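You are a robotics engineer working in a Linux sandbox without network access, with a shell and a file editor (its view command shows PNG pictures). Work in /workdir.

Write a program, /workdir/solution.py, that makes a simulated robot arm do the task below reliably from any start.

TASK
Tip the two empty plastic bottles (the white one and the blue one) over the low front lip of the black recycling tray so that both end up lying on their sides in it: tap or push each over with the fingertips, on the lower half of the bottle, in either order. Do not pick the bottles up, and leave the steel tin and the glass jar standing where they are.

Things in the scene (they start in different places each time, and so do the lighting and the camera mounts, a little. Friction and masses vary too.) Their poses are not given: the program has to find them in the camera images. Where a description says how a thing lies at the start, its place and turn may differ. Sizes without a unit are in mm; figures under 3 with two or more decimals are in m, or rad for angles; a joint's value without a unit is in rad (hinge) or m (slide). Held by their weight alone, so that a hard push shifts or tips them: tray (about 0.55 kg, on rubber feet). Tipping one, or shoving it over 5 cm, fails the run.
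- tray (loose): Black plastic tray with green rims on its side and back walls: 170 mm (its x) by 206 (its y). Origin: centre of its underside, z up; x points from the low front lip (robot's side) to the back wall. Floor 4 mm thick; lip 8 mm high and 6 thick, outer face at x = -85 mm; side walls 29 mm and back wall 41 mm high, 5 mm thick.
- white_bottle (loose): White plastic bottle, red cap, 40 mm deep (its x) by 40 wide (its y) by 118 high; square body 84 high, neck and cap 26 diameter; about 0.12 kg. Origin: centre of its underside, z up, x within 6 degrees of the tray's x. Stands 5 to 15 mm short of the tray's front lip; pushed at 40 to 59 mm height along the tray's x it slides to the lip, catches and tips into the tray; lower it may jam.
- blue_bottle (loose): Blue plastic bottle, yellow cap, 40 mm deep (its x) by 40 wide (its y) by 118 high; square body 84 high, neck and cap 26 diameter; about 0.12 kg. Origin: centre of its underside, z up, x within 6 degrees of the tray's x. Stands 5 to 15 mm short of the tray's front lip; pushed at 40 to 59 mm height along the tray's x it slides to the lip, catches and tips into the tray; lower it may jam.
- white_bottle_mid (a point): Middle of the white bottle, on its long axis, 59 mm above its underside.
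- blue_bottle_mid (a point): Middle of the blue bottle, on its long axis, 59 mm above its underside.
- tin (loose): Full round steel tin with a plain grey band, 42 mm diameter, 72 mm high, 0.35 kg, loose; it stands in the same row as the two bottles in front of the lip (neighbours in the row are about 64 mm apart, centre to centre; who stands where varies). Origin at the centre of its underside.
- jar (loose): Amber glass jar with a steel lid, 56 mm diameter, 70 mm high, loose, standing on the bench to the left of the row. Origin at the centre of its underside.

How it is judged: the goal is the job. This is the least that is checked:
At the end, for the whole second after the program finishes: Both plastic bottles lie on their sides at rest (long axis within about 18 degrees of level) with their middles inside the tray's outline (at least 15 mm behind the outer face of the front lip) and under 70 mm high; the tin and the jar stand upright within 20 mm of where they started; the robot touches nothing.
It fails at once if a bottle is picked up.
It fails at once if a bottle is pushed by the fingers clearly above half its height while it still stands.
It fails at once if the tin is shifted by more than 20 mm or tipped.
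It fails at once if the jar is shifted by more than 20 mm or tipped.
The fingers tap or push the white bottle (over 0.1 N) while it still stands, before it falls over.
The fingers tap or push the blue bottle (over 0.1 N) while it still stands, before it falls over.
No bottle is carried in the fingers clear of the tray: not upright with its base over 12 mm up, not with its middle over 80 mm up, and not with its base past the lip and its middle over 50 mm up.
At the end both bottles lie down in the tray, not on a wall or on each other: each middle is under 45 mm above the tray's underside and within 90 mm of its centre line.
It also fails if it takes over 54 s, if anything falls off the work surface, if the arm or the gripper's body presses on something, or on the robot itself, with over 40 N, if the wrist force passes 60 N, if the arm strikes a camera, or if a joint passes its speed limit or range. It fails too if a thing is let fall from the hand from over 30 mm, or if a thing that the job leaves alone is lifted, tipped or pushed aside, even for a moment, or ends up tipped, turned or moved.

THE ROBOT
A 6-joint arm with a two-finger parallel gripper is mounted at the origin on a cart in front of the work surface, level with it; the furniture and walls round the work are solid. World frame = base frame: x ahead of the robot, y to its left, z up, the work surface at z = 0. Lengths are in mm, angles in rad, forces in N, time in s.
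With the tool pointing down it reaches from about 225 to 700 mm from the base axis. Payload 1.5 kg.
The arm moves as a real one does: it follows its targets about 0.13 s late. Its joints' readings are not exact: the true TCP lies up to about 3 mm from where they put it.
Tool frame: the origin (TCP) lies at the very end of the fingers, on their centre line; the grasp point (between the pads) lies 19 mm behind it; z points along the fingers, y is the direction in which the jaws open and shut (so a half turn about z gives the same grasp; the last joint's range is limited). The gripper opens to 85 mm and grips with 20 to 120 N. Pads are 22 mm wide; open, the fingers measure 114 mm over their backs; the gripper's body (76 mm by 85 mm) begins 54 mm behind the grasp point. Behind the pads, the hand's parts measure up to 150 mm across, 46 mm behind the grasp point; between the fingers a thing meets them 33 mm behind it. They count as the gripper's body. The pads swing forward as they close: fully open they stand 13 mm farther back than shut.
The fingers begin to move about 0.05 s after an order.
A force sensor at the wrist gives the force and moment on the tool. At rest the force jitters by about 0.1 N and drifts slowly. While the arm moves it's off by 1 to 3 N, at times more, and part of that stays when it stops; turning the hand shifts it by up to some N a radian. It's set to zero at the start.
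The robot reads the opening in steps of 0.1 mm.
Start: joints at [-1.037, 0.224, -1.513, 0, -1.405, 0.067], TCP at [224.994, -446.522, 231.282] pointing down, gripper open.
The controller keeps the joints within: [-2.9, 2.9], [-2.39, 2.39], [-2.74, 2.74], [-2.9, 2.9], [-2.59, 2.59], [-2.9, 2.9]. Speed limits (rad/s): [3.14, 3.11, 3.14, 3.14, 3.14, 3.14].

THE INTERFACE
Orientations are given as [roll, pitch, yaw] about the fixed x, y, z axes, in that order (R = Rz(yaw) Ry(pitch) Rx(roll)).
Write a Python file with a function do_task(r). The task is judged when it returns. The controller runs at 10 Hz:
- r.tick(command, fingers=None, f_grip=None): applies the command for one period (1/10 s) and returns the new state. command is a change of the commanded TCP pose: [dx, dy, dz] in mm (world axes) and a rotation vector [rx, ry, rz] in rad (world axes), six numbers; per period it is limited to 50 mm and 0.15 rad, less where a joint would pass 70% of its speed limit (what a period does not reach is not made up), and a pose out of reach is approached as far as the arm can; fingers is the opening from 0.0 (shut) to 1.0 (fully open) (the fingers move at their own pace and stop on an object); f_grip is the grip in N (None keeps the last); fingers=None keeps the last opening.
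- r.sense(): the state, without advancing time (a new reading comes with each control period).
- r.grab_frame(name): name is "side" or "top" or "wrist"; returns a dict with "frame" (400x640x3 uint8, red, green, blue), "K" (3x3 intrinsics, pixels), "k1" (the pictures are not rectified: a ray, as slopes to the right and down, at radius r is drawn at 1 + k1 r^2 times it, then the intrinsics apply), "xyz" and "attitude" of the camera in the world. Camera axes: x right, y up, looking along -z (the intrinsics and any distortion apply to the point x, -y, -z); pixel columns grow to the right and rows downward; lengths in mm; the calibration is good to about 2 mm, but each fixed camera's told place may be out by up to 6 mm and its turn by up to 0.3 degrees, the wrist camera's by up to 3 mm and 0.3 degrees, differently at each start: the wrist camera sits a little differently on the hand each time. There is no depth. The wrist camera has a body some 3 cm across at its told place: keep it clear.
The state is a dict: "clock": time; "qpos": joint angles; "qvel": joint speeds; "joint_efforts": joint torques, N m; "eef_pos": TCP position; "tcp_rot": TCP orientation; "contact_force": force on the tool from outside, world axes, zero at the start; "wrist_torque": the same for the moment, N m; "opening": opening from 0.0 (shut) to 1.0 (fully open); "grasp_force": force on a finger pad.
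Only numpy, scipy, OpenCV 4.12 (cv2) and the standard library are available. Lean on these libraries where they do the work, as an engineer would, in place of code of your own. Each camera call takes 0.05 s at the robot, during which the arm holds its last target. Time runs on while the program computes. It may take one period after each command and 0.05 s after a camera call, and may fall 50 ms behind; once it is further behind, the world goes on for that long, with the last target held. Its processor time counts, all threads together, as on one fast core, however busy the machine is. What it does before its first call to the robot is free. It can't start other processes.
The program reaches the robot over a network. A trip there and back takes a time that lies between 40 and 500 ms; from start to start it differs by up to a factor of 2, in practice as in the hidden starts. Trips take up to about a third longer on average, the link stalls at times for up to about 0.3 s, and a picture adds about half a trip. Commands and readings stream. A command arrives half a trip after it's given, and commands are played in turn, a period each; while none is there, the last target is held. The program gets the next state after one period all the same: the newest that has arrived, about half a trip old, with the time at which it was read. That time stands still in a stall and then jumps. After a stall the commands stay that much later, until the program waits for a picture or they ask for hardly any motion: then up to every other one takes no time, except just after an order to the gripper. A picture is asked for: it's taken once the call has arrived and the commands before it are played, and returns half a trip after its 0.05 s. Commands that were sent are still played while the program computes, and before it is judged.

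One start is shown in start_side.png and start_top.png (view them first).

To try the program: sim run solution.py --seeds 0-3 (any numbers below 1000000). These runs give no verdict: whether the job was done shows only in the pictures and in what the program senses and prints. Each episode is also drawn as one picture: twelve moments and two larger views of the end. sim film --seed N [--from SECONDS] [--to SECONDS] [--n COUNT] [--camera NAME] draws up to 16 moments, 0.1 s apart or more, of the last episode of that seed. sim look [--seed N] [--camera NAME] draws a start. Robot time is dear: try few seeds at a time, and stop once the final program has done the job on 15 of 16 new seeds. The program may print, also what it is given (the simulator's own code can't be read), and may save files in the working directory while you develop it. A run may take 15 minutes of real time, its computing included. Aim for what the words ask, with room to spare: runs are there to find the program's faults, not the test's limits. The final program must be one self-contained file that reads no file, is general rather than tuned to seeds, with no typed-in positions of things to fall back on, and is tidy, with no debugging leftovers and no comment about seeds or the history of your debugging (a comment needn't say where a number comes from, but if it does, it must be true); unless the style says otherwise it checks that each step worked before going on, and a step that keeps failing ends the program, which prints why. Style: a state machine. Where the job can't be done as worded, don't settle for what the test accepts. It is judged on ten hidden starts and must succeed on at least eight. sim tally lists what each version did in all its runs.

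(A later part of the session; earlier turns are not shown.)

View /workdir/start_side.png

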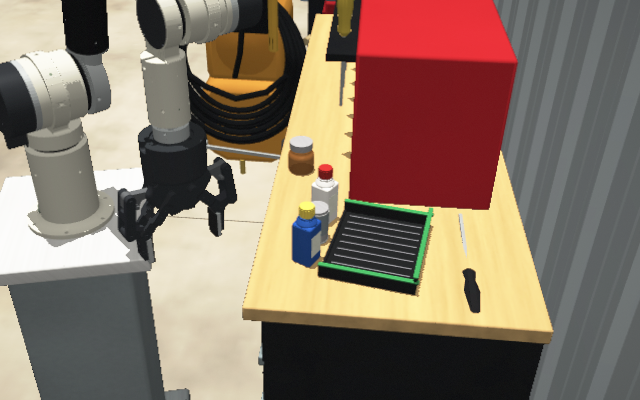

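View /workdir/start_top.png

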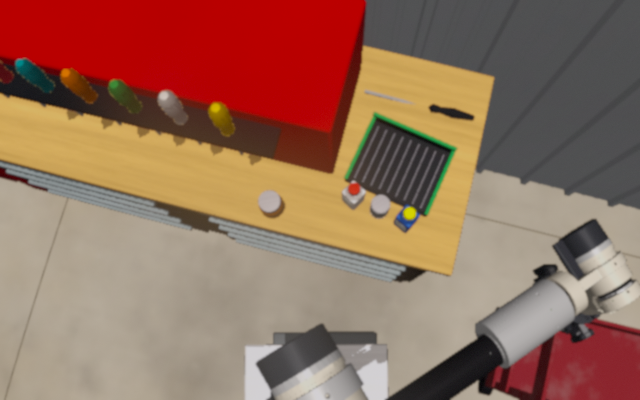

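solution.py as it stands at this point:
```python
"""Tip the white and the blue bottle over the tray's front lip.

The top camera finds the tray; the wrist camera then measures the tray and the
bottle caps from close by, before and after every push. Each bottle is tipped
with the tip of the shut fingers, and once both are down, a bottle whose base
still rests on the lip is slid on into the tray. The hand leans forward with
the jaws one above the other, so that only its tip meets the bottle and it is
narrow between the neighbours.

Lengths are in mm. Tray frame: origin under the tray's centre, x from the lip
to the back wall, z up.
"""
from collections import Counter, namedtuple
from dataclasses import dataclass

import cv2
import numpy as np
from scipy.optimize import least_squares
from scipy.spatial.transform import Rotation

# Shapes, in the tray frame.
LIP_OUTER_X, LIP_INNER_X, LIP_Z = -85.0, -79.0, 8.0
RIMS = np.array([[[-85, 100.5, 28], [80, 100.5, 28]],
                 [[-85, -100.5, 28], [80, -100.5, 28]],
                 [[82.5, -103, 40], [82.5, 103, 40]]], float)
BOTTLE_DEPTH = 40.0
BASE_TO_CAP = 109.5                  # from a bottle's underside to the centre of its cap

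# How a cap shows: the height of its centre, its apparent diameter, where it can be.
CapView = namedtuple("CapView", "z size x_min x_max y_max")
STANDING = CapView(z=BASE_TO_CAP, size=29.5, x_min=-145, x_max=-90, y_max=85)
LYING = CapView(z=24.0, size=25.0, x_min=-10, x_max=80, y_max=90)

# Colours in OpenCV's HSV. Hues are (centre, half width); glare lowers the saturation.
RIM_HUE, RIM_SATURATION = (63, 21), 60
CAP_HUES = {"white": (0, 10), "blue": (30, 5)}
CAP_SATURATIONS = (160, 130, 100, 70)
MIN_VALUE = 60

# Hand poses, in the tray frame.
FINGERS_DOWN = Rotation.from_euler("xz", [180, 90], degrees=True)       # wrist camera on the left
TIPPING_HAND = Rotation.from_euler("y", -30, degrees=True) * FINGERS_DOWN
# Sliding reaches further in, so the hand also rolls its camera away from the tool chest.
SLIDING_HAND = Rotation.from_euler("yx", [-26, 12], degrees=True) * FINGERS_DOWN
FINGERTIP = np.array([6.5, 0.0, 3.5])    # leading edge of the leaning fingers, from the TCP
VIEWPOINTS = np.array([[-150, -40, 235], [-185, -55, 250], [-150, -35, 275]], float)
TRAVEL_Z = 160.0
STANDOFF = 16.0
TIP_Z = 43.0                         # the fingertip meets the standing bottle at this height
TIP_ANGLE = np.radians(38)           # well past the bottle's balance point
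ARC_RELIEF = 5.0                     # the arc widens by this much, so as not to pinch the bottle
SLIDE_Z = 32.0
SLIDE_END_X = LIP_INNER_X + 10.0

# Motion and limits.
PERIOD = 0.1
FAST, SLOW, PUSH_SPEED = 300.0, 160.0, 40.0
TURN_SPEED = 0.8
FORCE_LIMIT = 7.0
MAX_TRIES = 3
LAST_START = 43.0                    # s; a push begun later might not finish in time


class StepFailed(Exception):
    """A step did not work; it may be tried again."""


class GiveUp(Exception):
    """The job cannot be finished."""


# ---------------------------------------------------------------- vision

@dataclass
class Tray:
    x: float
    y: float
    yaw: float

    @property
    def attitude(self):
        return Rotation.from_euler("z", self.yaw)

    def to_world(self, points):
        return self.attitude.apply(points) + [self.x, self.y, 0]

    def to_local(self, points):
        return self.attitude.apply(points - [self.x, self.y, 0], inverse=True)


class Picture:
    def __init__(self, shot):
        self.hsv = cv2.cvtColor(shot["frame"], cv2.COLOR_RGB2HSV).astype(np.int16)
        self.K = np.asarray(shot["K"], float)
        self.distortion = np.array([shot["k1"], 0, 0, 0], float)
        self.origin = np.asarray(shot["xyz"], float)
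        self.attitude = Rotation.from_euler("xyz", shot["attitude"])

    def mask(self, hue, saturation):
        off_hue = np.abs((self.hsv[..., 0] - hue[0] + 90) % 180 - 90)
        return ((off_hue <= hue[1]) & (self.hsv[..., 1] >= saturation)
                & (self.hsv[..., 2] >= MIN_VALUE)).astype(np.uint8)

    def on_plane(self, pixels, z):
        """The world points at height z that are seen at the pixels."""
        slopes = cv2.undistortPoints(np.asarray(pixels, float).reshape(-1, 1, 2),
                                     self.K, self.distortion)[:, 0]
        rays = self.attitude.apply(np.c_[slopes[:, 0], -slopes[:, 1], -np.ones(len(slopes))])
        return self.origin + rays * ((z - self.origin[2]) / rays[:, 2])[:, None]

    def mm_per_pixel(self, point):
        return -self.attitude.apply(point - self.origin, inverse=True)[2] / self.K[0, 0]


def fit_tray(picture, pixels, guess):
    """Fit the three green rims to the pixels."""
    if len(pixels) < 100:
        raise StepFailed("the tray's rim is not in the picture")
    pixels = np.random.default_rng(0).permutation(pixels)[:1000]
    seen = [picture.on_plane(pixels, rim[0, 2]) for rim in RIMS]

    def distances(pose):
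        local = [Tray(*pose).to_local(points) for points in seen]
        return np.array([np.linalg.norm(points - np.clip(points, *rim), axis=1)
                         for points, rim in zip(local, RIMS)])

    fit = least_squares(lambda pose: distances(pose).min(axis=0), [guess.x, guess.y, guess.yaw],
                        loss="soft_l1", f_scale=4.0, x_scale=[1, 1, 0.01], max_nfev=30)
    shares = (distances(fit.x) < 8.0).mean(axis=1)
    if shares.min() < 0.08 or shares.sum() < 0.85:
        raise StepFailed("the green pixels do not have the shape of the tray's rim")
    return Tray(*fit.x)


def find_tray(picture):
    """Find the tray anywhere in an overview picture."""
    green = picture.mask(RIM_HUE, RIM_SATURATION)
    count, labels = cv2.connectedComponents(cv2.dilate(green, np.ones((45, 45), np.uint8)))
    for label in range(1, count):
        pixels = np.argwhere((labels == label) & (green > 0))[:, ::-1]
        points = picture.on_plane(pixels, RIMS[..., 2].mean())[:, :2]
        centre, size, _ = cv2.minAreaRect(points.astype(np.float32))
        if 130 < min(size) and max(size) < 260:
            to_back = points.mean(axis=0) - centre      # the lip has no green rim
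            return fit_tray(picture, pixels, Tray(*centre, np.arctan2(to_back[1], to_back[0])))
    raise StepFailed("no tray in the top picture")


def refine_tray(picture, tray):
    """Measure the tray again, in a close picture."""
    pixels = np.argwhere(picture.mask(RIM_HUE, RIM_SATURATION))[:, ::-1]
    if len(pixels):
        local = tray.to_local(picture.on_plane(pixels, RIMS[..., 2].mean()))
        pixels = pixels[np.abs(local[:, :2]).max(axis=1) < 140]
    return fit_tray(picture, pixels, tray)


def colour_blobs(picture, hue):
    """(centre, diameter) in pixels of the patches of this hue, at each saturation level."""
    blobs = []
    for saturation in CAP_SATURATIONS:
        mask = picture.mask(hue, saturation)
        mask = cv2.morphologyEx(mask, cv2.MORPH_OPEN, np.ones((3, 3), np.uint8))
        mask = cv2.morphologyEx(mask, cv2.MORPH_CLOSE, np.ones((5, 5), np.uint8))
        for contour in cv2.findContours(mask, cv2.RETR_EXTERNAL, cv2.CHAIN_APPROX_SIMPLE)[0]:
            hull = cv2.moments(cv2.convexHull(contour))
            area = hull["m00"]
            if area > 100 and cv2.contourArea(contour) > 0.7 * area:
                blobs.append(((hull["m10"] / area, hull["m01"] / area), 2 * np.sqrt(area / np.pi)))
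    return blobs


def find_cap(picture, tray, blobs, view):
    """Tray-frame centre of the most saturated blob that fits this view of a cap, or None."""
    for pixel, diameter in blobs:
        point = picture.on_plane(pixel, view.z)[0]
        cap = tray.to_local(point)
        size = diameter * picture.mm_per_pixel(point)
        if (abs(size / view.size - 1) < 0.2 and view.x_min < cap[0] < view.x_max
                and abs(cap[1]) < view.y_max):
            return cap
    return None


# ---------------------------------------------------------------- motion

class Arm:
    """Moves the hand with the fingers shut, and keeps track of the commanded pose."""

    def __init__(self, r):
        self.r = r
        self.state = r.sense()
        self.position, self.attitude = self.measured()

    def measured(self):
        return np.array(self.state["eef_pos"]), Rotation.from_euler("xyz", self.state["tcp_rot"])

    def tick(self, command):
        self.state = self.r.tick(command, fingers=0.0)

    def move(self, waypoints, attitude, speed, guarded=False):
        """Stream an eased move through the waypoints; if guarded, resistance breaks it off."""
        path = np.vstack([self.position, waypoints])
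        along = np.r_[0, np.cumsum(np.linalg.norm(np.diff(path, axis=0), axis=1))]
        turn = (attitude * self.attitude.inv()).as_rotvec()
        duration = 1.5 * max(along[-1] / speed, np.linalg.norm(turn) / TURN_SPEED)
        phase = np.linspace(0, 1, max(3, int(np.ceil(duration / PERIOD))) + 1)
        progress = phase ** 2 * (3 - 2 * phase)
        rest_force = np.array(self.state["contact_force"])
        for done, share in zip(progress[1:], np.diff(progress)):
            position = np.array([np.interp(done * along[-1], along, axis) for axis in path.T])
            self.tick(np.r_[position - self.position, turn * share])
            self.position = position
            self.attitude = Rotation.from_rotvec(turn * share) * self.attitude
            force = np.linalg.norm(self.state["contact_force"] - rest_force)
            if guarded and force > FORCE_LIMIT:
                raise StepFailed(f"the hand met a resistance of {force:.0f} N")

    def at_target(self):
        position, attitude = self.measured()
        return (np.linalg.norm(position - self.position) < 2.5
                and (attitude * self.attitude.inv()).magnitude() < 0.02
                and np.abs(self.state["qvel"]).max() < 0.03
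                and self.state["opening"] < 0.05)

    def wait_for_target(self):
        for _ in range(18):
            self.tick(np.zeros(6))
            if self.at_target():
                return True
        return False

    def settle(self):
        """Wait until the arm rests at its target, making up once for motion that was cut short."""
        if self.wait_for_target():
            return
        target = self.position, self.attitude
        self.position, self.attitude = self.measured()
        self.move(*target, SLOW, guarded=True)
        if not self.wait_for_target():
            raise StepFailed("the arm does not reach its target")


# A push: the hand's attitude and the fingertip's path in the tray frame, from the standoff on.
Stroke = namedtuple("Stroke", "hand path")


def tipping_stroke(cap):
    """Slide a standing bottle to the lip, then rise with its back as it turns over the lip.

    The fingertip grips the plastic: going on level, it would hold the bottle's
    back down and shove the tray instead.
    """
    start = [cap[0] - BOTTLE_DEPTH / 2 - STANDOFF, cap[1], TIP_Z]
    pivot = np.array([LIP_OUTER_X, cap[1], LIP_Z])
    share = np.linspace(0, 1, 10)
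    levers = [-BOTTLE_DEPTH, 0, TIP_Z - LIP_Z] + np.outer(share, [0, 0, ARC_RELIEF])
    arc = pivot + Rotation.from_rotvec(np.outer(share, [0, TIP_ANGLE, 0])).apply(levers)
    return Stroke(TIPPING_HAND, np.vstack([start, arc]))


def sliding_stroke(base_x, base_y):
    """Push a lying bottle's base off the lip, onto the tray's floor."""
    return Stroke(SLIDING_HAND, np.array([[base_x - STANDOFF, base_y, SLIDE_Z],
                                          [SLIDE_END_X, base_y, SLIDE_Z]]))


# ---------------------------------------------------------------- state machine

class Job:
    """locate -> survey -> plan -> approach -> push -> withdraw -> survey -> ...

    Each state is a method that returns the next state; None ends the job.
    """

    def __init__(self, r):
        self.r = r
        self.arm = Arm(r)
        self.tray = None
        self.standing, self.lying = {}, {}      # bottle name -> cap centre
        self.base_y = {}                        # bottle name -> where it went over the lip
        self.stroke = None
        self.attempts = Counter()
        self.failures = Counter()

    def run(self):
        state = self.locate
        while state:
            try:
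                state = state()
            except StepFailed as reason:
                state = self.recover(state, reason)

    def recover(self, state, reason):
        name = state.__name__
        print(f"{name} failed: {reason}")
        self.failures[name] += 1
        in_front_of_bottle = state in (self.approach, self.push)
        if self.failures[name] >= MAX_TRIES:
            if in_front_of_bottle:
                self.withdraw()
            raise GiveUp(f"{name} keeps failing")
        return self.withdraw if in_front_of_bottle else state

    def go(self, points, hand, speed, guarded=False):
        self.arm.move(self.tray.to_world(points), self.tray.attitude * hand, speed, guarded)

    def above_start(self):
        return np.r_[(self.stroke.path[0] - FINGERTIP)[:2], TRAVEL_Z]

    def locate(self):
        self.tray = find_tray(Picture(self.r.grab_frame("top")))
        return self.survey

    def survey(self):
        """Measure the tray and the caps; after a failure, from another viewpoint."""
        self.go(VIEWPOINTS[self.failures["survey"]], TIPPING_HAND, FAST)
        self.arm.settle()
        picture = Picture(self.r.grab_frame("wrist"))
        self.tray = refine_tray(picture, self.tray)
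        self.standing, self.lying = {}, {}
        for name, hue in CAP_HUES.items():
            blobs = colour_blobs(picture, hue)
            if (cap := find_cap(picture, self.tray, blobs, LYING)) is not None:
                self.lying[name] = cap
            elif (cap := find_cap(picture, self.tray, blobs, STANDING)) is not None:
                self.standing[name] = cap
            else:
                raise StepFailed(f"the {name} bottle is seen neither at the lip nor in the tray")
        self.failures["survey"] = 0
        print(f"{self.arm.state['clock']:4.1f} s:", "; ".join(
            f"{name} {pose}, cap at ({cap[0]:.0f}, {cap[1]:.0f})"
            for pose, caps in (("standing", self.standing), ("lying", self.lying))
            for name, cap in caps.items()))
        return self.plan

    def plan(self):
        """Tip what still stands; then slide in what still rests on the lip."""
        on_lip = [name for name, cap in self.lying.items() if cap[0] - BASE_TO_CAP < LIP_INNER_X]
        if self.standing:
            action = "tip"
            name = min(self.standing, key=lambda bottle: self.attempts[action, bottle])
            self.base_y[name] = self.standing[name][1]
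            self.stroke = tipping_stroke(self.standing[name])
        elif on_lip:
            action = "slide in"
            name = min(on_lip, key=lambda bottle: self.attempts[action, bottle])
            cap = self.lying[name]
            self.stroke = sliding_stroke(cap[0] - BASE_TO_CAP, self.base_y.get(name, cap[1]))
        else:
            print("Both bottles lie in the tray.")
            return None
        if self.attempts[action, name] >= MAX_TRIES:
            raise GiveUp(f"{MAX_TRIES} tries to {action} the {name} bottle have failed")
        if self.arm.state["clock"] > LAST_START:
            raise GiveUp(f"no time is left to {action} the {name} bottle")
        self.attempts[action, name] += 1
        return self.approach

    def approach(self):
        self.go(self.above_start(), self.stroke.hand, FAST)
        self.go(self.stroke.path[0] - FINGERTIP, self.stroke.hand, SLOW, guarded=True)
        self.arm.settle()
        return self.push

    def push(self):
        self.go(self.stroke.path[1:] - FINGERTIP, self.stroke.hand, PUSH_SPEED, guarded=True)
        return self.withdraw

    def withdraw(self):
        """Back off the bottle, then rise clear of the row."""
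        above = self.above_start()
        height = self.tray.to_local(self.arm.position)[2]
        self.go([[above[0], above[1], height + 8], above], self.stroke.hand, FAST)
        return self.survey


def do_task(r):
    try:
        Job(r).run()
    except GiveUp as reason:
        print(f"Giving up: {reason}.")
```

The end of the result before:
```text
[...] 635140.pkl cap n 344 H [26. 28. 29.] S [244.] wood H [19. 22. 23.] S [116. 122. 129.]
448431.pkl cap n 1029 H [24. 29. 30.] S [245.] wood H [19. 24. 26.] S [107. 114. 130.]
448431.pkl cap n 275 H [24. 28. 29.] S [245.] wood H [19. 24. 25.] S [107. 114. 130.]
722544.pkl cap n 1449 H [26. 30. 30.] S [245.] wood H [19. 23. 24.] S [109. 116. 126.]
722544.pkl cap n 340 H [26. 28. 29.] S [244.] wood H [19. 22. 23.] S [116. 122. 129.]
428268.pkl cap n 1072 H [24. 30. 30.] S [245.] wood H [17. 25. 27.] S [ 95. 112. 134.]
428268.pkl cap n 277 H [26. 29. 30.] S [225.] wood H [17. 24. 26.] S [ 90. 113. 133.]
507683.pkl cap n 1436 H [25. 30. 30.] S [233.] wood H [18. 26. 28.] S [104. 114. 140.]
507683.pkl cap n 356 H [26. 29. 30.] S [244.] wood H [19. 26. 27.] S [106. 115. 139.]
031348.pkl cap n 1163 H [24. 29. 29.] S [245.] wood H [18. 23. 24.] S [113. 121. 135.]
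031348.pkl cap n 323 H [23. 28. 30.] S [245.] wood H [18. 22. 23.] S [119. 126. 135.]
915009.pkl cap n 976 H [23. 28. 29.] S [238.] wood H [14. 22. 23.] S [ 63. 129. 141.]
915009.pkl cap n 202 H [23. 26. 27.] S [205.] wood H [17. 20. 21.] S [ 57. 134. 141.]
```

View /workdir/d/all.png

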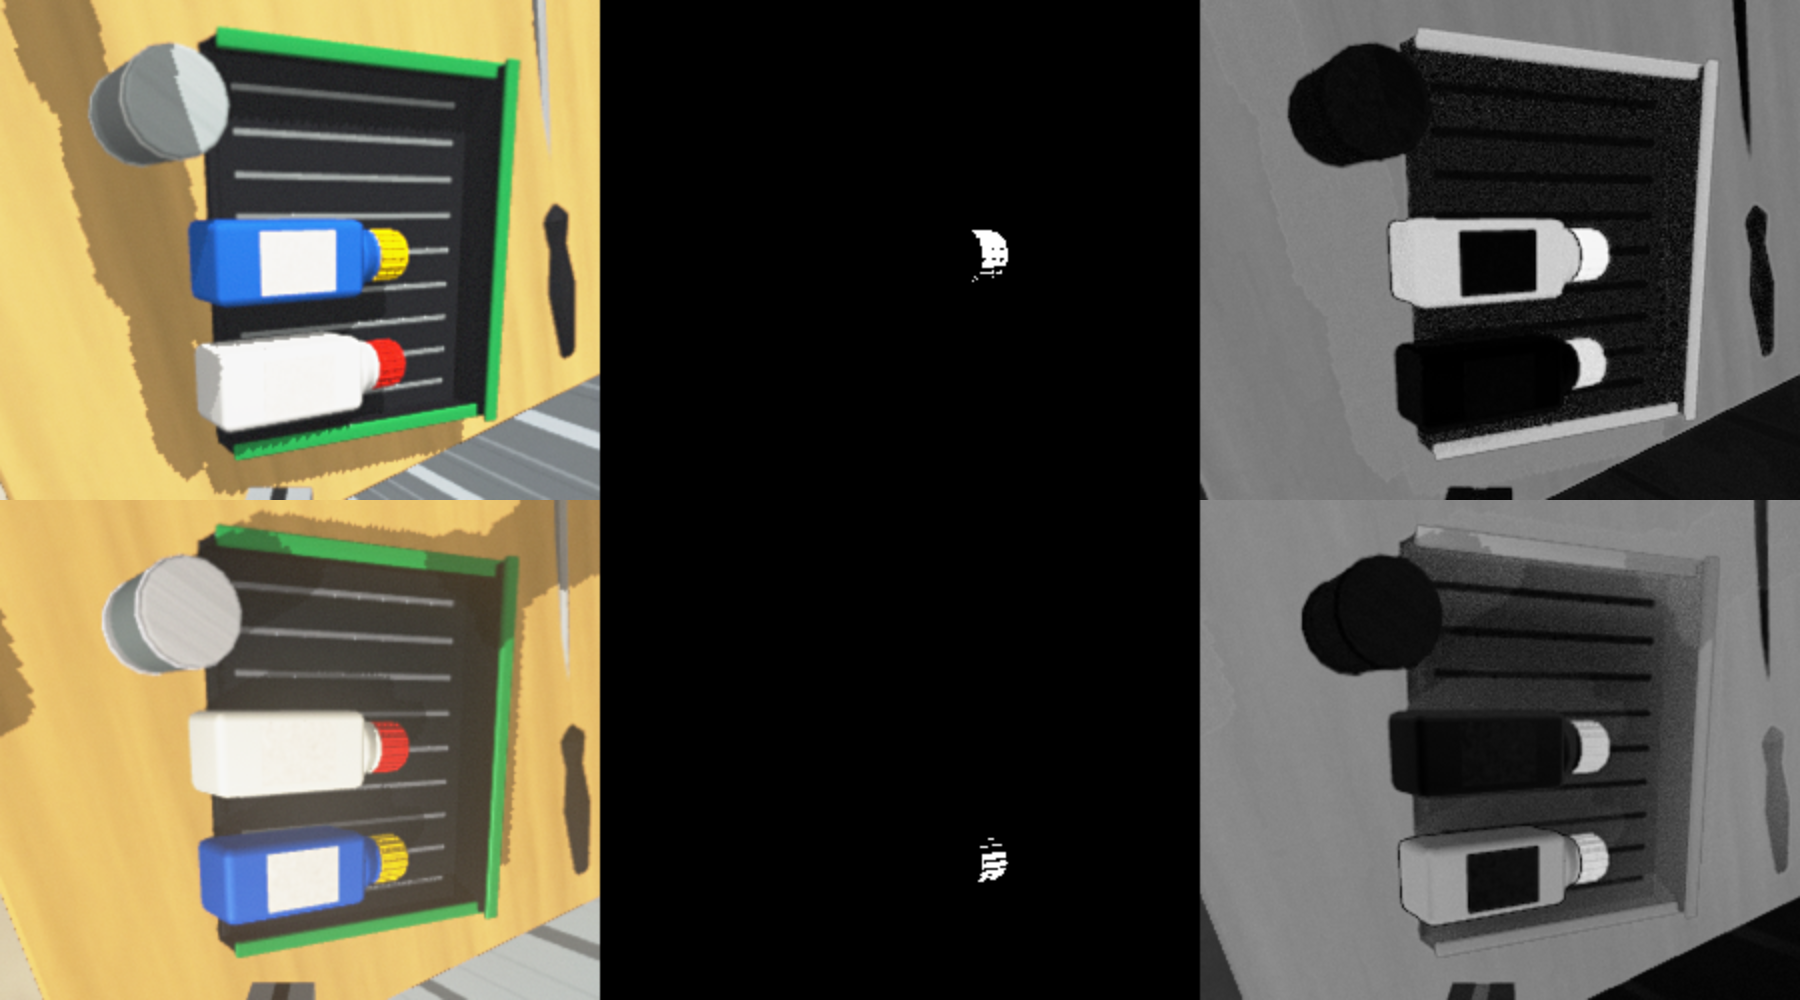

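```bash
cd /workdir; python3 - <<'E'
s=open('solution.py').read()
def rep(a,b):
    global s
    assert a in s,a
    s=s.replace(a,b)
rep('"blue": (30, 5)','"blue": (26, 10)')
rep('(160, 130, 100, 70)','(175, 150, 125, 100)')
a=s.index('def find_cap');b=s.index('# ---------------------------------------------------------------- motion')
s=s[:a]+'''def find_cap(picture, tray, hue):
    """(view, tray-frame centre) of the most saturated blob that fits a cap, or None."""
    for pixel, diameter in colour_blobs(picture, hue):
        for view in (STANDING, LYING):
            point = picture.on_plane(pixel, view.z)[0]
            cap = tray.to_local(point)
            size = diameter * picture.mm_per_pixel(point)
            if (abs(size / view.size - 1) < 0.2 and view.x_min < cap[0] < view.x_max
                    and abs(cap[1]) < view.y_max):
                return view, cap
    return None


'''+s[b:]
a=s.index('            blobs = colour_blobs(picture, hue)');b=s.index('        self.failures["survey"] = 0')
s=s[:a]+'''            found = find_cap(picture, self.tray, hue)
            if found is None:
                raise StepFailed(f"the {name} bottle is seen neither at the lip nor in the tray")
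            view, cap = found
            (self.standing if view is STANDING else self.lying)[name] = cap
'''+s[b:]
rep('of the patches of this hue, at each saturation level.','of the patches of this hue, most saturated first.')
open('solution.py','w').write(s)
E
cat > v7.py <<'E'
import pickle,glob,numpy as np
from solution import *
fx={'plain':lambda a:a,'warm':lambda a:a*[1,.9,.78],'cool':lambda a:a*[.85,.97,1.1],'dim':lambda a:a*.55,'haze':lambda a:a*.8+[55,45,35],'bright':lambda a:a*1.25}
bad=Counter();n=0;err=Counter();sz=[]
for p in sorted(glob.glob('d/r_3*.pkl')):
    log,fr=pickle.load(open(p,'rb'));t0=find_tray(Picture(fr[0][1]))
    for i,f in enumerate(f for k,f in fr if k=='wrist'):
        ref={};n+=1
        for k,g in fx.items():
            P=Picture({**f,'frame':np.clip(g(f['frame'].astype(float)),0,255).astype('u1')})
            try:t=refine_tray(P,t0)
            except StepFailed: bad[k,'tray']+=1;continue
            for name,h in CAP_HUES.items():
                c=find_cap(P,t,h)
                if c is None: bad[k,name]+=1;print(p,i,k,name);continue
                ref.setdefault(name,c)
                if c[0] is not ref[name][0]: bad[k,'wrong']+=1
                else: err[k]=max(err[k],round(float(np.abs(c[1]-ref[name][1]).max()),1))
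print(n,bad,err)
E
python3 v7.py
```

```text
45 Counter() Counter({'haze': 3.7, 'warm': 1.8, 'cool': 1.8, 'bright': 1.7, 'dim': 1.6, 'plain': 0})
```

```bash
cd /workdir; sim run solution.py --seeds 200-215 > d/final.txt; grep -v "drawn\|printed" d/final.txt | sed 's/peaks (.*): //; s/, cap at//g' | cut -c1-110; python3 - <<'E'
import cv2,numpy as np,glob
t=[]
for s in range(200,216):
    a=cv2.imread(glob.glob(f'pics/film_*_{s}.png')[0])
    first=cv2.resize(a[80:190,105:235],(236,200));last=cv2.resize(a[530:640,1005:1135],(236,200))
    w=cv2.resize(a[675:975,120:480],(236,200));top=cv2.resize(a[770:1000,830:1100],(236,200))
    x=np.hstack([first,last,w,top]);cv2.putText(x,str(s),(3,16),0,.6,(255,255,255),2);t.append(x)
cv2.imwrite('d/all.png',np.vstack([np.hstack(t[i:i+2]) for i in range(0,16,2)]))
E
```

View /workdir/d/all.png

```text
seed 200: ran (30.72 s)
  {'wrist_N': 3.92, 'joint_speed': 0.43}
     4.4 s: white standing (-119, -64); blue standing (-113, 65)
    10.9 s: blue standing (-113, 65); white lying (20, -69)
    17.6 s: white lying (20, -68); blue lying (18, 44)
    23.1 s: white lying (45, -65); blue lying (18, 44)
    29.1 s: white lying (45, -66); blue lying (42, 41)
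    Both bottles lie in the tray.
seed 201: ran (31.67 s)
  {'wrist_N': 2.07, 'joint_speed': 0.38}
     4.5 s: white standing (-114, 65); blue standing (-120, -3)
    11.7 s: blue standing (-119, -3); white lying (16, 63)
    18.4 s: white lying (16, 63); blue lying (17, -3)
    24.5 s: white lying (48, 63); blue lying (17, -3)
    30.1 s: white lying (47, 63); blue lying (47, -3)
    Both bottles lie in the tray.
seed 202: ran (31.37 s)
  {'wrist_N': 1.96, 'joint_speed': 0.4}
     4.6 s: white standing (-118, -61); blue standing (-117, 64)
    11.2 s: blue standing (-117, 64); white lying (17, -60)
    18.2 s: white lying (17, -60); blue lying (18, 65)
    23.8 s: white lying (46, -56); blue lying (18, 65)
    29.8 s: white lying (46, -55); blue lying (46, 66)
    Both bottles lie in the tray.
seed 203: ran (30.27 s)
  {'wrist_N': 3.41, 'joint_speed': 0.34}
     4.4 s: white standing (-112, 2); blue standing (-116, 66)
    10.6 s: blue standing (-116, 66); white lying (17, 6)
    17.4 s: white lying (16, 5); blue lying (17, 62)
    22.9 s: white lying (47, 0); blue lying (17, 62)
    28.8 s: white lying (47, -1); blue lying (46, 61)
    Both bottles lie in the tray.
seed 204: ran (31.38 s)
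  {'wrist_N': 2.68, 'joint_speed': 0.33}
     4.4 s: white standing (-119, 63); blue standing (-118, -1)
    11.4 s: blue standing (-119, -1); white lying (16, 61)
    18.1 s: white lying (16, 61); blue lying (15, -4)
    24.2 s: white lying (45, 61); blue lying (15, -4)
    29.9 s: white lying (45, 61); blue lying (45, -3)
    Both bottles lie in the tray.
seed 205: ran (29.89 s)
  {'wrist_N': 1.9, 'joint_speed': 0.32}
     4.4 s: white standing (-116, 62); blue standing (-116, 2)
    11.3 s: blue standing (-116, 2); white lying (23, 48)
    17.6 s: white lying (23, 49); blue lying (19, 5)
    23.1 s: white lying (46, 46); blue lying (20, 5)
    28.4 s: white lying (45, 46); blue lying (46, 0)
    Both bottles lie in the tray.
seed 206: ran (30.32 s)
  {'wrist_N': 1.81, 'joint_speed': 0.42}
     4.4 s: white standing (-110, 63); blue standing (-113, -62)
    11.0 s: blue standing (-114, -62); white lying (19, 61)
    17.3 s: white lying (19, 61); blue lying (19, -64)
    23.3 s: white lying (46, 60); blue lying (19, -63)
    28.8 s: white lying (46, 60); blue lying (47, -61)
    Both bottles lie in the tray.
seed 207: ran (30.03 s)
  {'wrist_N': 2.62, 'joint_speed': 0.39}
     4.5 s: white standing (-112, 64); blue standing (-114, -0)
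    11.2 s: blue standing (-114, -1); white lying (21, 40)
    17.6 s: white lying (22, 40); blue lying (23, 0)
    23.3 s: white lying (42, 36); blue lying (22, -0)
    28.5 s: white lying (42, 36); blue lying (44, -7)
    Both bottles lie in the tray.
seed 208: ran (30.25 s)
  {'wrist_N': 5.96, 'joint_speed': 0.45}
     4.5 s: white standing (-120, -3); blue standing (-119, -68)
    11.0 s: blue standing (-120, -68); white lying (15, -1)
    17.4 s: white lying (15, -1); blue lying (14, -67)
    23.0 s: white lying (49, -0); blue lying (13, -67)
    28.8 s: white lying (50, -0); blue lying (49, -67)
    Both bottles lie in the tray.
seed 209: ran (30.66 s)
  {'wrist_N': 2.42, 'joint_speed': 0.45}
     4.3 s: white standing (-120, 66); blue standing (-120, -66)
    11.2 s: blue standing (-120, -65); white lying (15, 65)
    17.6 s: white lying (16, 65); blue lying (15, -64)
    23.6 s: white lying (46, 66); blue lying (15, -64)
    29.2 s: white lying (46, 66); blue lying (46, -63)
    Both bottles lie in the tray.
seed 210: ran (29.97 s)
  {'wrist_N': 3.94, 'joint_speed': 0.42}
     4.7 s: white standing (-112, 2); blue standing (-113, -64)
    10.9 s: blue standing (-113, -64); white lying (14, -1)
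    17.1 s: white lying (14, -1); blue lying (13, -64)
    22.8 s: white lying (49, 2); blue lying (13, -64)
    28.5 s: white lying (48, 2); blue lying (48, -62)
    Both bottles lie in the tray.
seed 211: ran (30.69 s)
  {'wrist_N': 2.08, 'joint_speed': 0.35}
     4.5 s: white standing (-118, 67); blue standing (-116, 1)
    11.4 s: blue standing (-116, 1); white lying (16, 65)
    17.8 s: white lying (16, 65); blue lying (18, -4)
    23.6 s: white lying (48, 65); blue lying (18, -4)
    29.2 s: white lying (47, 66); blue lying (48, -7)
    Both bottles lie in the tray.
seed 212: ran (30.21 s)
  {'wrist_N': 1.97, 'joint_speed': 0.42}
     4.6 s: white standing (-118, -62); blue standing (-115, 1)
    11.2 s: blue standing (-115, 1); white lying (18, -60)
    17.6 s: white lying (18, -60); blue lying (17, 2)
    23.1 s: white lying (44, -56); blue lying (17, 2)
    28.7 s: white lying (45, -56); blue lying (45, 5)
    Both bottles lie in the tray.
seed 213: ran (30.67 s)
  {'wrist_N': 4.29, 'joint_speed': 0.35}
     4.5 s: white standing (-118, -1); blue standing (-117, 66)
    10.9 s: blue standing (-118, 66); white lying (19, -12)
    17.7 s: white lying (19, -11); blue lying (14, 66)
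    23.2 s: white lying (48, -10); blue lying (14, 66)
    29.2 s: white lying (48, -10); blue lying (48, 66)
    Both bottles lie in the tray.
seed 214: ran (31.03 s)
  {'wrist_N': 3.93, 'joint_speed': 0.41}
     4.7 s: white standing (-117, 67); blue standing (-112, 1)
    11.7 s: blue standing (-113, 0); white lying (22, 57)
    18.3 s: white lying (22, 58); blue lying (21, 3)
    24.0 s: white lying (49, 59); blue lying (21, 3)
    29.5 s: white lying (49, 58); blue lying (49, -2)
    Both bottles lie in the tray.
seed 215: ran (29.76 s)
  {'wrist_N': 1.91, 'joint_speed': 0.37}
     4.6 s: white standing (-118, 2); blue standing (-111, -64)
    11.0 s: blue standing (-111, -64); white lying (17, 3)
    17.1 s: white lying (18, 3); blue lying (18, -68)
    22.7 s: white lying (46, 5); blue lying (18, -68)
    28.3 s: white lying (47, 5); blue lying (47, -68)
    Both bottles lie in the tray.
16 run
```

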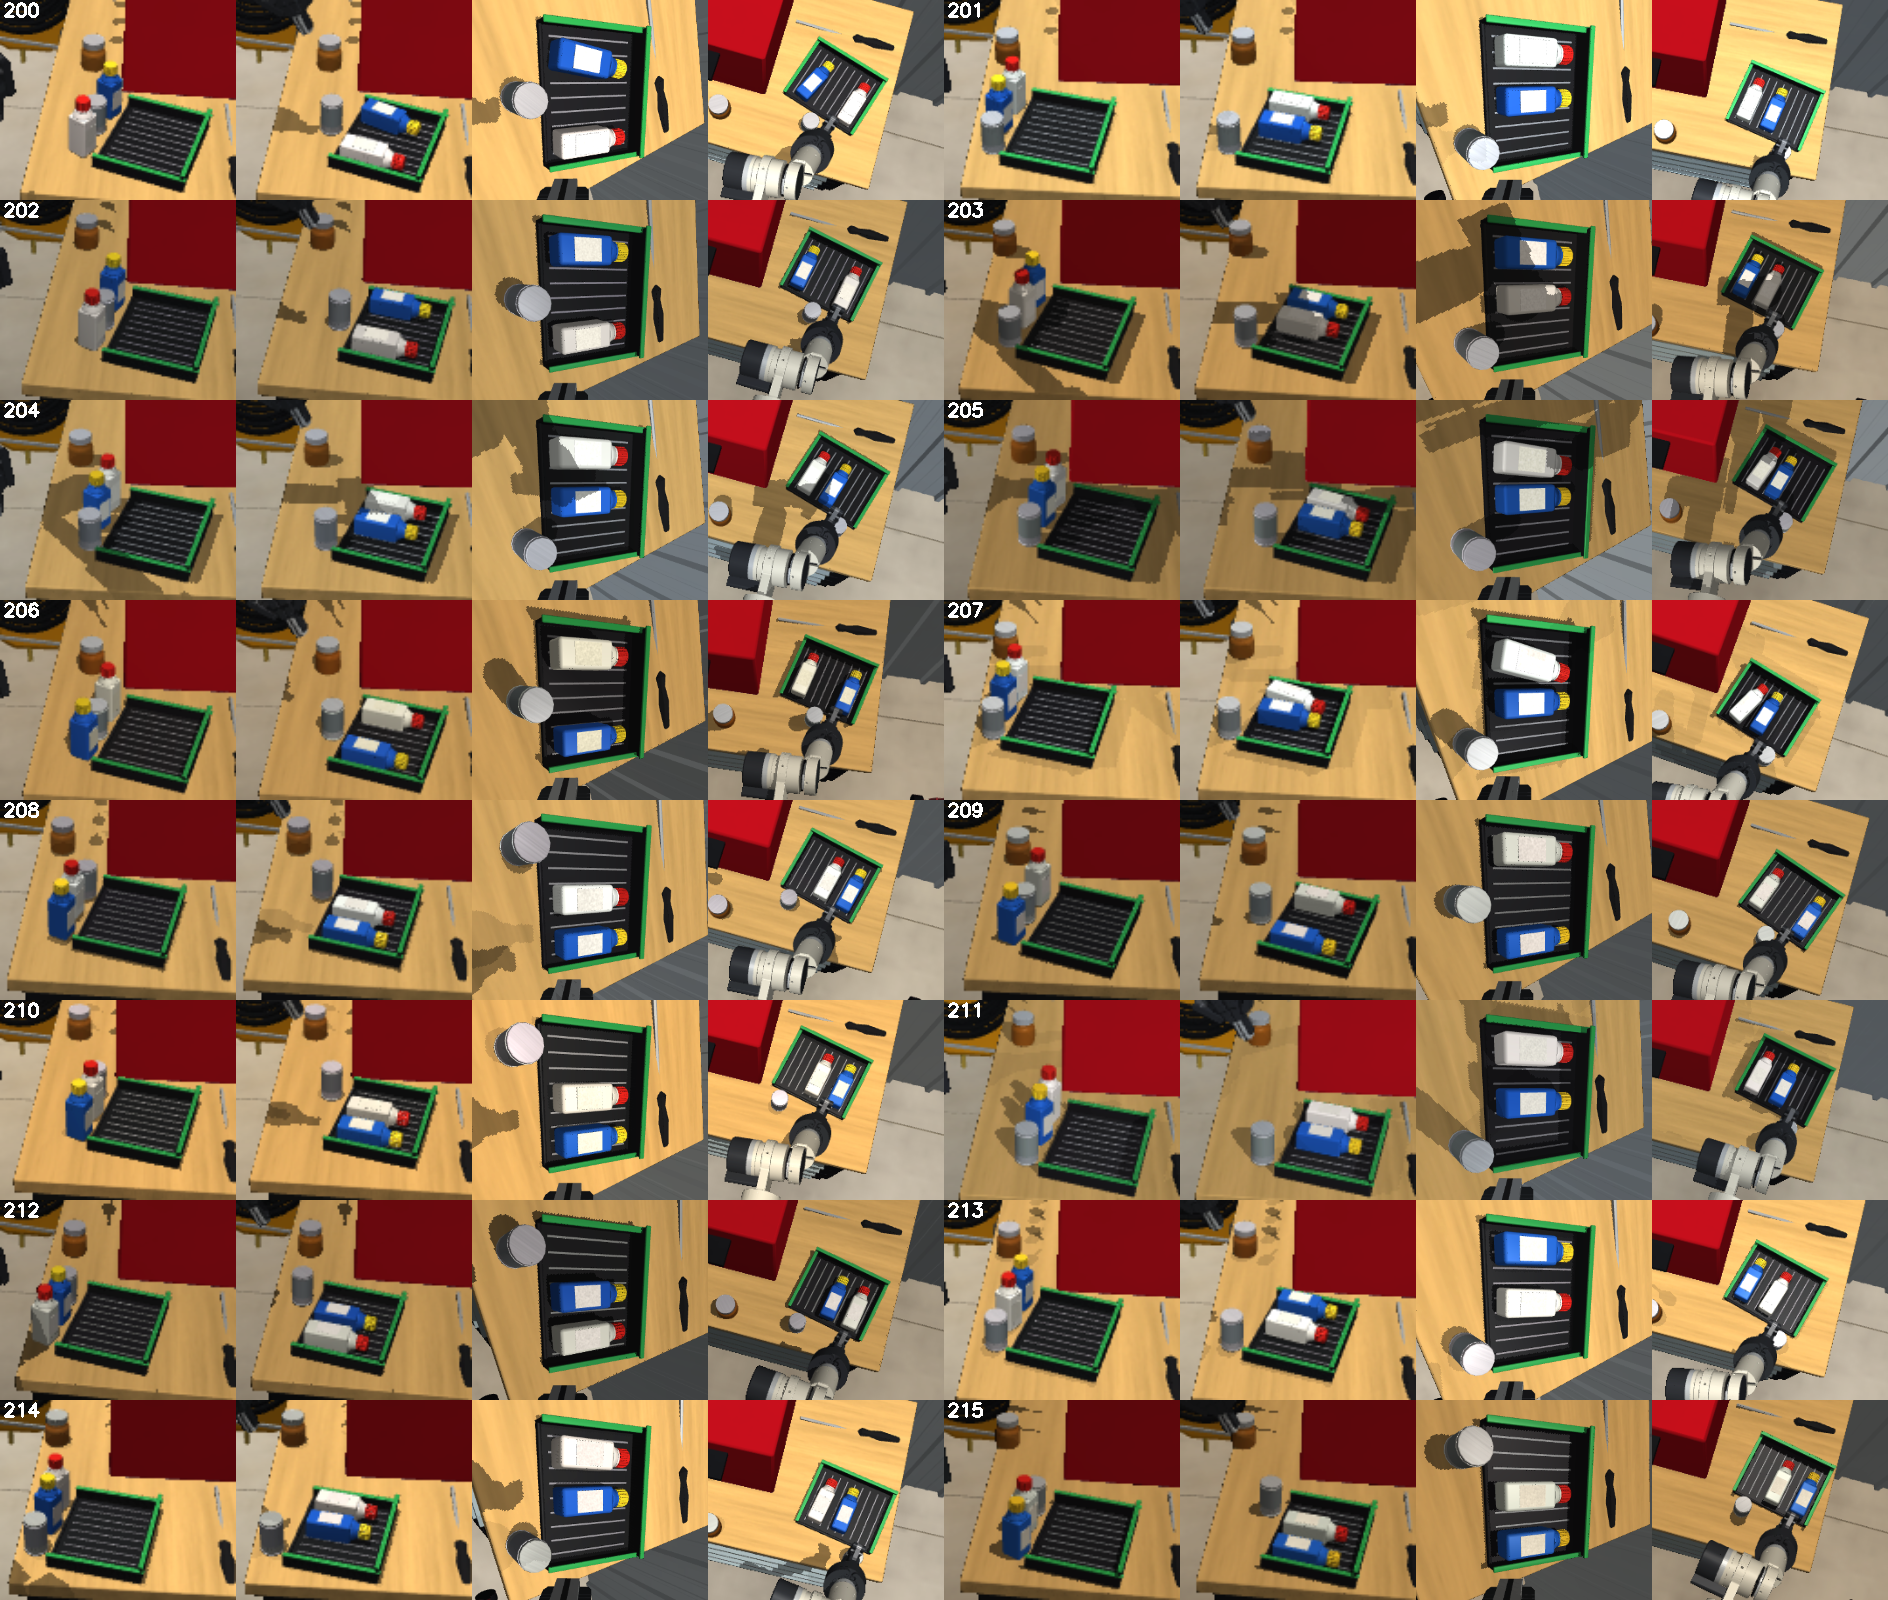

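```bash
cd /workdir; f=$(sim film --seed 208 --from 13.6 --to 15.1 --n 16 --camera side | awk '{print $2}'); python3 - $f <<'E'
import cv2,numpy as np,sys
a=cv2.imread(sys.argv[1]);h,w=a.shape[0]//4,a.shape[1]//4
t=[cv2.resize(a[i//4*h+100:i//4*h+175,i%4*w+105:i%4*w+205],None,fx=4.5,fy=4.5,interpolation=cv2.INTER_CUBIC) for i in range(16)]
cv2.imwrite('d/all.png',np.vstack([np.hstack(t[i:i+4]) for i in range(0,16,4)]))
E
sim tally; sed -n 1,66p solution.py; grep -n -i "seed\|open(" solution.py
```

View /workdir/d/all.png

```text
version 1, probe.py: 4 runs, on seeds 0-3; peak wrist force 0 N, highest fall 0 mm, largest shift of a thing to be left alone 0 mm
version 2, probe.py: 1 runs, on seeds 0; peak wrist force 1 N, highest fall 0 mm, largest shift of a thing to be left alone 0 mm
version 3, dev.py: 2 runs, on seeds 0-1; peak wrist force 25 N, highest fall 0 mm, largest shift of a thing to be left alone 0 mm
version 4, dev.py: 2 runs, on seeds 0-1; peak wrist force 6 N, highest fall 1 mm, largest shift of a thing to be left alone 0 mm
version 5, dev.py: 3 runs, on seeds 0-2; peak wrist force 3 N, highest fall 2 mm, largest shift of a thing to be left alone 0 mm
version 6, dev.py: 4 runs, on seeds 0,3-5; peak wrist force 3 N, highest fall 2 mm, largest shift of a thing to be left alone 0 mm
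version 7, solution.py: 16 runs, on seeds 100-115; peak wrist force 5 N, highest fall 2 mm, largest shift of a thing to be left alone 0 mm
version 8, dev.py: 2 runs, on seeds 110-111; peak wrist force 4 N, highest fall 2 mm, largest shift of a thing to be left alone 0 mm
version 9, solution.py as it stands: 16 runs, on seeds 200-215; peak wrist force 6 N, highest fall 2 mm, largest shift of a thing to be left alone 0 mm
"""Tip the white and the blue bottle over the tray's front lip.

The top camera finds the tray; the wrist camera then measures the tray and the
bottle caps from close by, before and after every push. Each bottle is tipped
with the tip of the shut fingers, and once both are down, a bottle whose base
still rests on the lip is slid on into the tray. The hand leans forward with
the jaws one above the other, so that only its tip meets the bottle and it is
narrow between the neighbours.

Lengths are in mm. Tray frame: origin under the tray's centre, x from the lip
to the back wall, z up.
"""
from collections import Counter, namedtuple
from dataclasses import dataclass

import cv2
import numpy as np
from scipy.optimize import least_squares
from scipy.spatial.transform import Rotation

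# Shapes, in the tray frame.
LIP_OUTER_X, LIP_INNER_X, LIP_Z = -85.0, -79.0, 8.0
RIMS = np.array([[[-85, 100.5, 28], [80, 100.5, 28]],
                 [[-85, -100.5, 28], [80, -100.5, 28]],
                 [[82.5, -103, 40], [82.5, 103, 40]]], float)
BOTTLE_DEPTH = 40.0
BASE_TO_CAP = 109.5                  # from a bottle's underside to the centre of its cap

# How a cap shows: the height of its centre, its apparent diameter, where it can be.
CapView = namedtuple("CapView", "z size x_min x_max y_max")
STANDING = CapView(z=BASE_TO_CAP, size=29.5, x_min=-145, x_max=-90, y_max=85)
LYING = CapView(z=24.0, size=25.0, x_min=-10, x_max=80, y_max=90)

# Colours in OpenCV's HSV. Hues are (centre, half width); glare lowers the saturation.
RIM_HUE, RIM_SATURATION = (63, 21), 60
CAP_HUES = {"white": (0, 10), "blue": (26, 10)}
CAP_SATURATIONS = (175, 150, 125, 100)
MIN_VALUE = 60

# Hand poses, in the tray frame.
FINGERS_DOWN = Rotation.from_euler("xz", [180, 90], degrees=True)       # wrist camera on the left
TIPPING_HAND = Rotation.from_euler("y", -30, degrees=True) * FINGERS_DOWN
# Sliding reaches further in, so the hand also rolls its camera away from the tool chest.
SLIDING_HAND = Rotation.from_euler("yx", [-26, 12], degrees=True) * FINGERS_DOWN
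FINGERTIP = np.array([6.5, 0.0, 3.5])    # leading edge of the leaning fingers, from the TCP
VIEWPOINTS = np.array([[-150, -40, 235], [-185, -55, 250], [-150, -35, 275]], float)
TRAVEL_Z = 160.0
STANDOFF = 16.0
TIP_Z = 43.0                         # the fingertip meets the standing bottle at this height
TIP_ANGLE = np.radians(38)           # well past the bottle's balance point
ARC_RELIEF = 5.0                     # the arc widens by this much, so as not to pinch the bottle
SLIDE_Z = 32.0
SLIDE_END_X = LIP_INNER_X + 10.0

# Motion and limits.
PERIOD = 0.1
FAST, SLOW, PUSH_SPEED = 300.0, 160.0, 40.0
TURN_SPEED = 0.8
FORCE_LIMIT = 7.0
MAX_TRIES = 3
LAST_START = 43.0                    # s; a push begun later might not finish in time


class StepFailed(Exception):
    """A step did not work; it may be tried again."""
```

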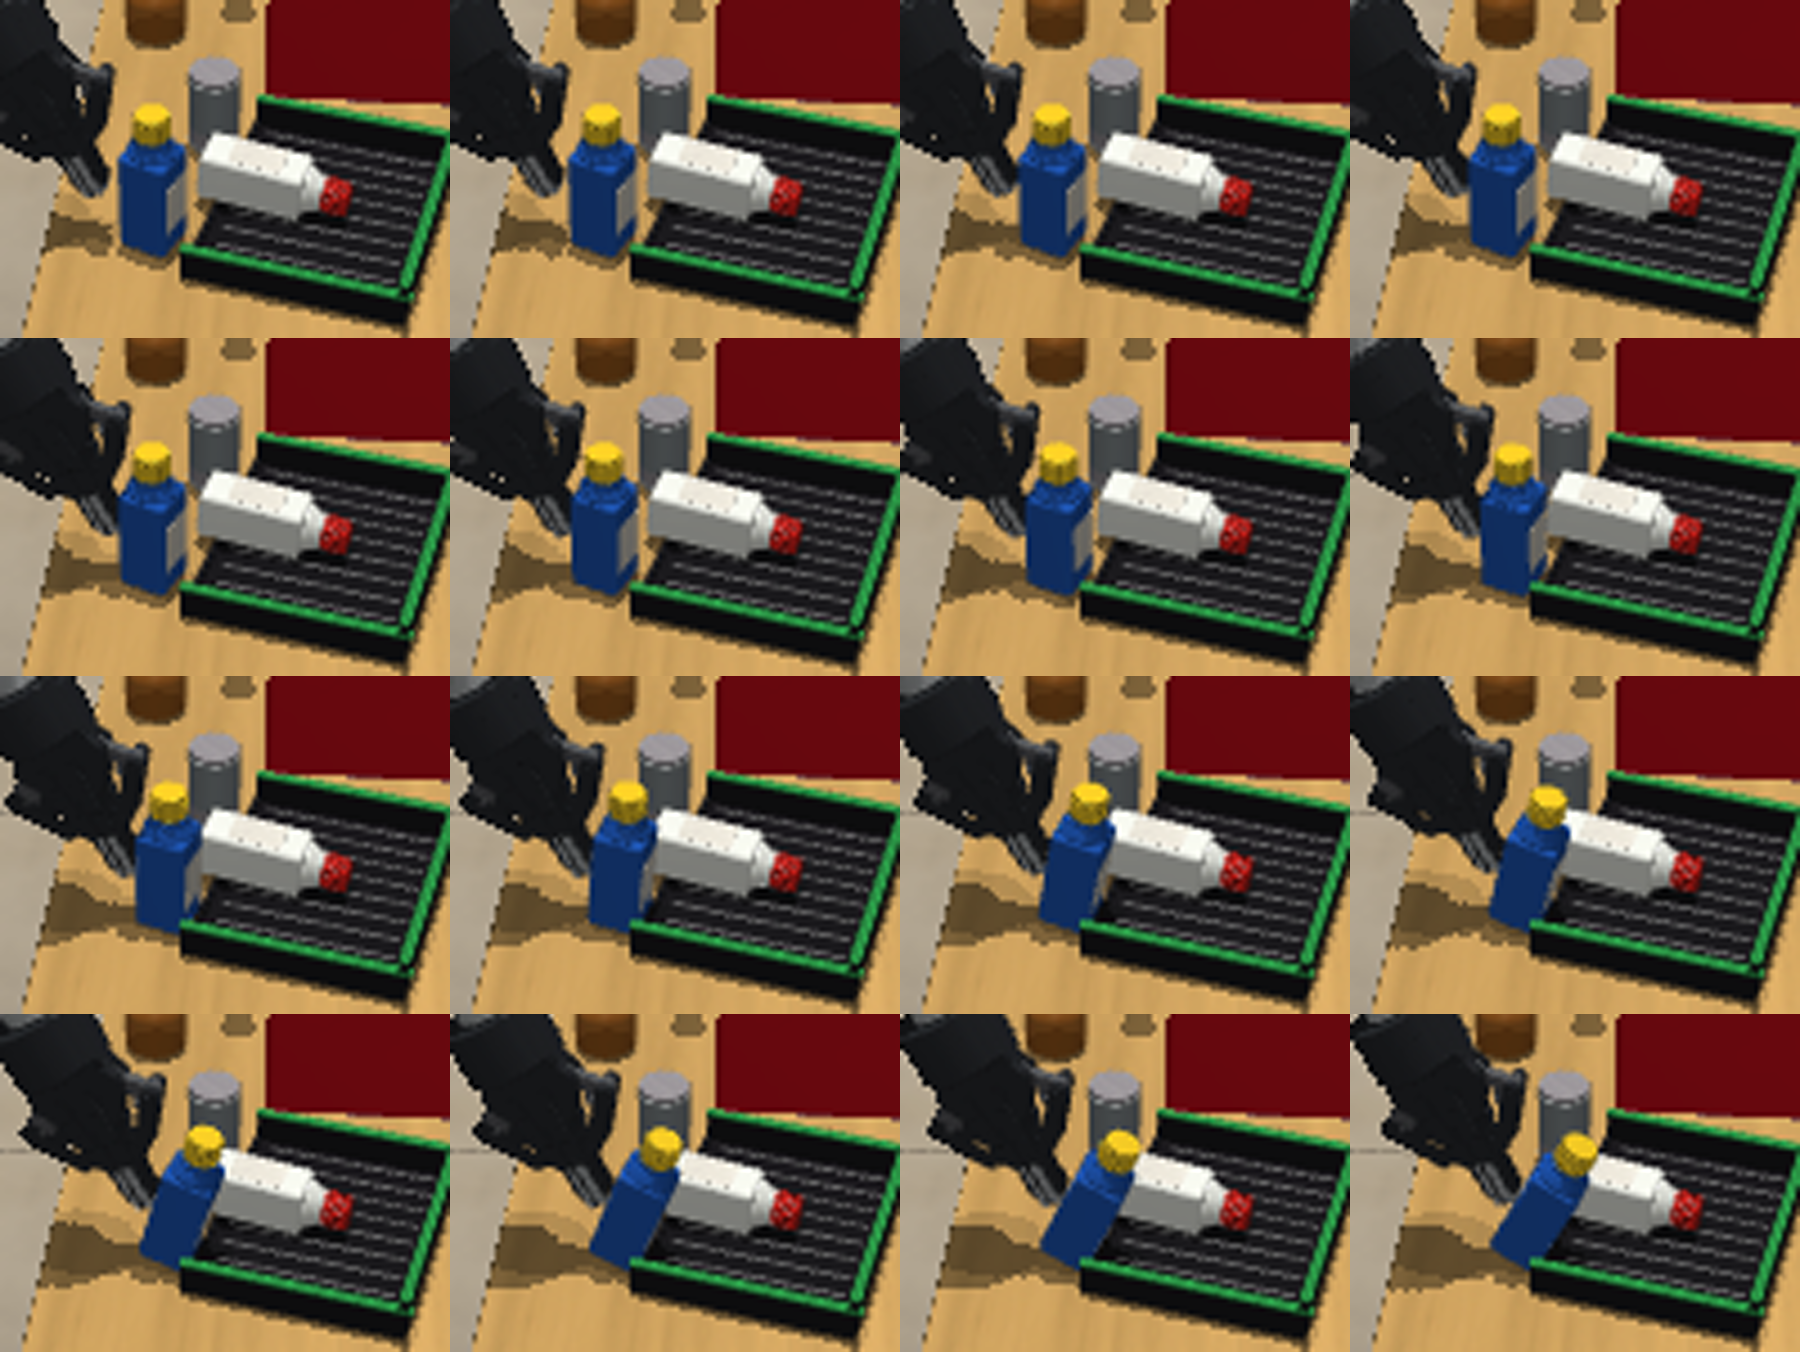

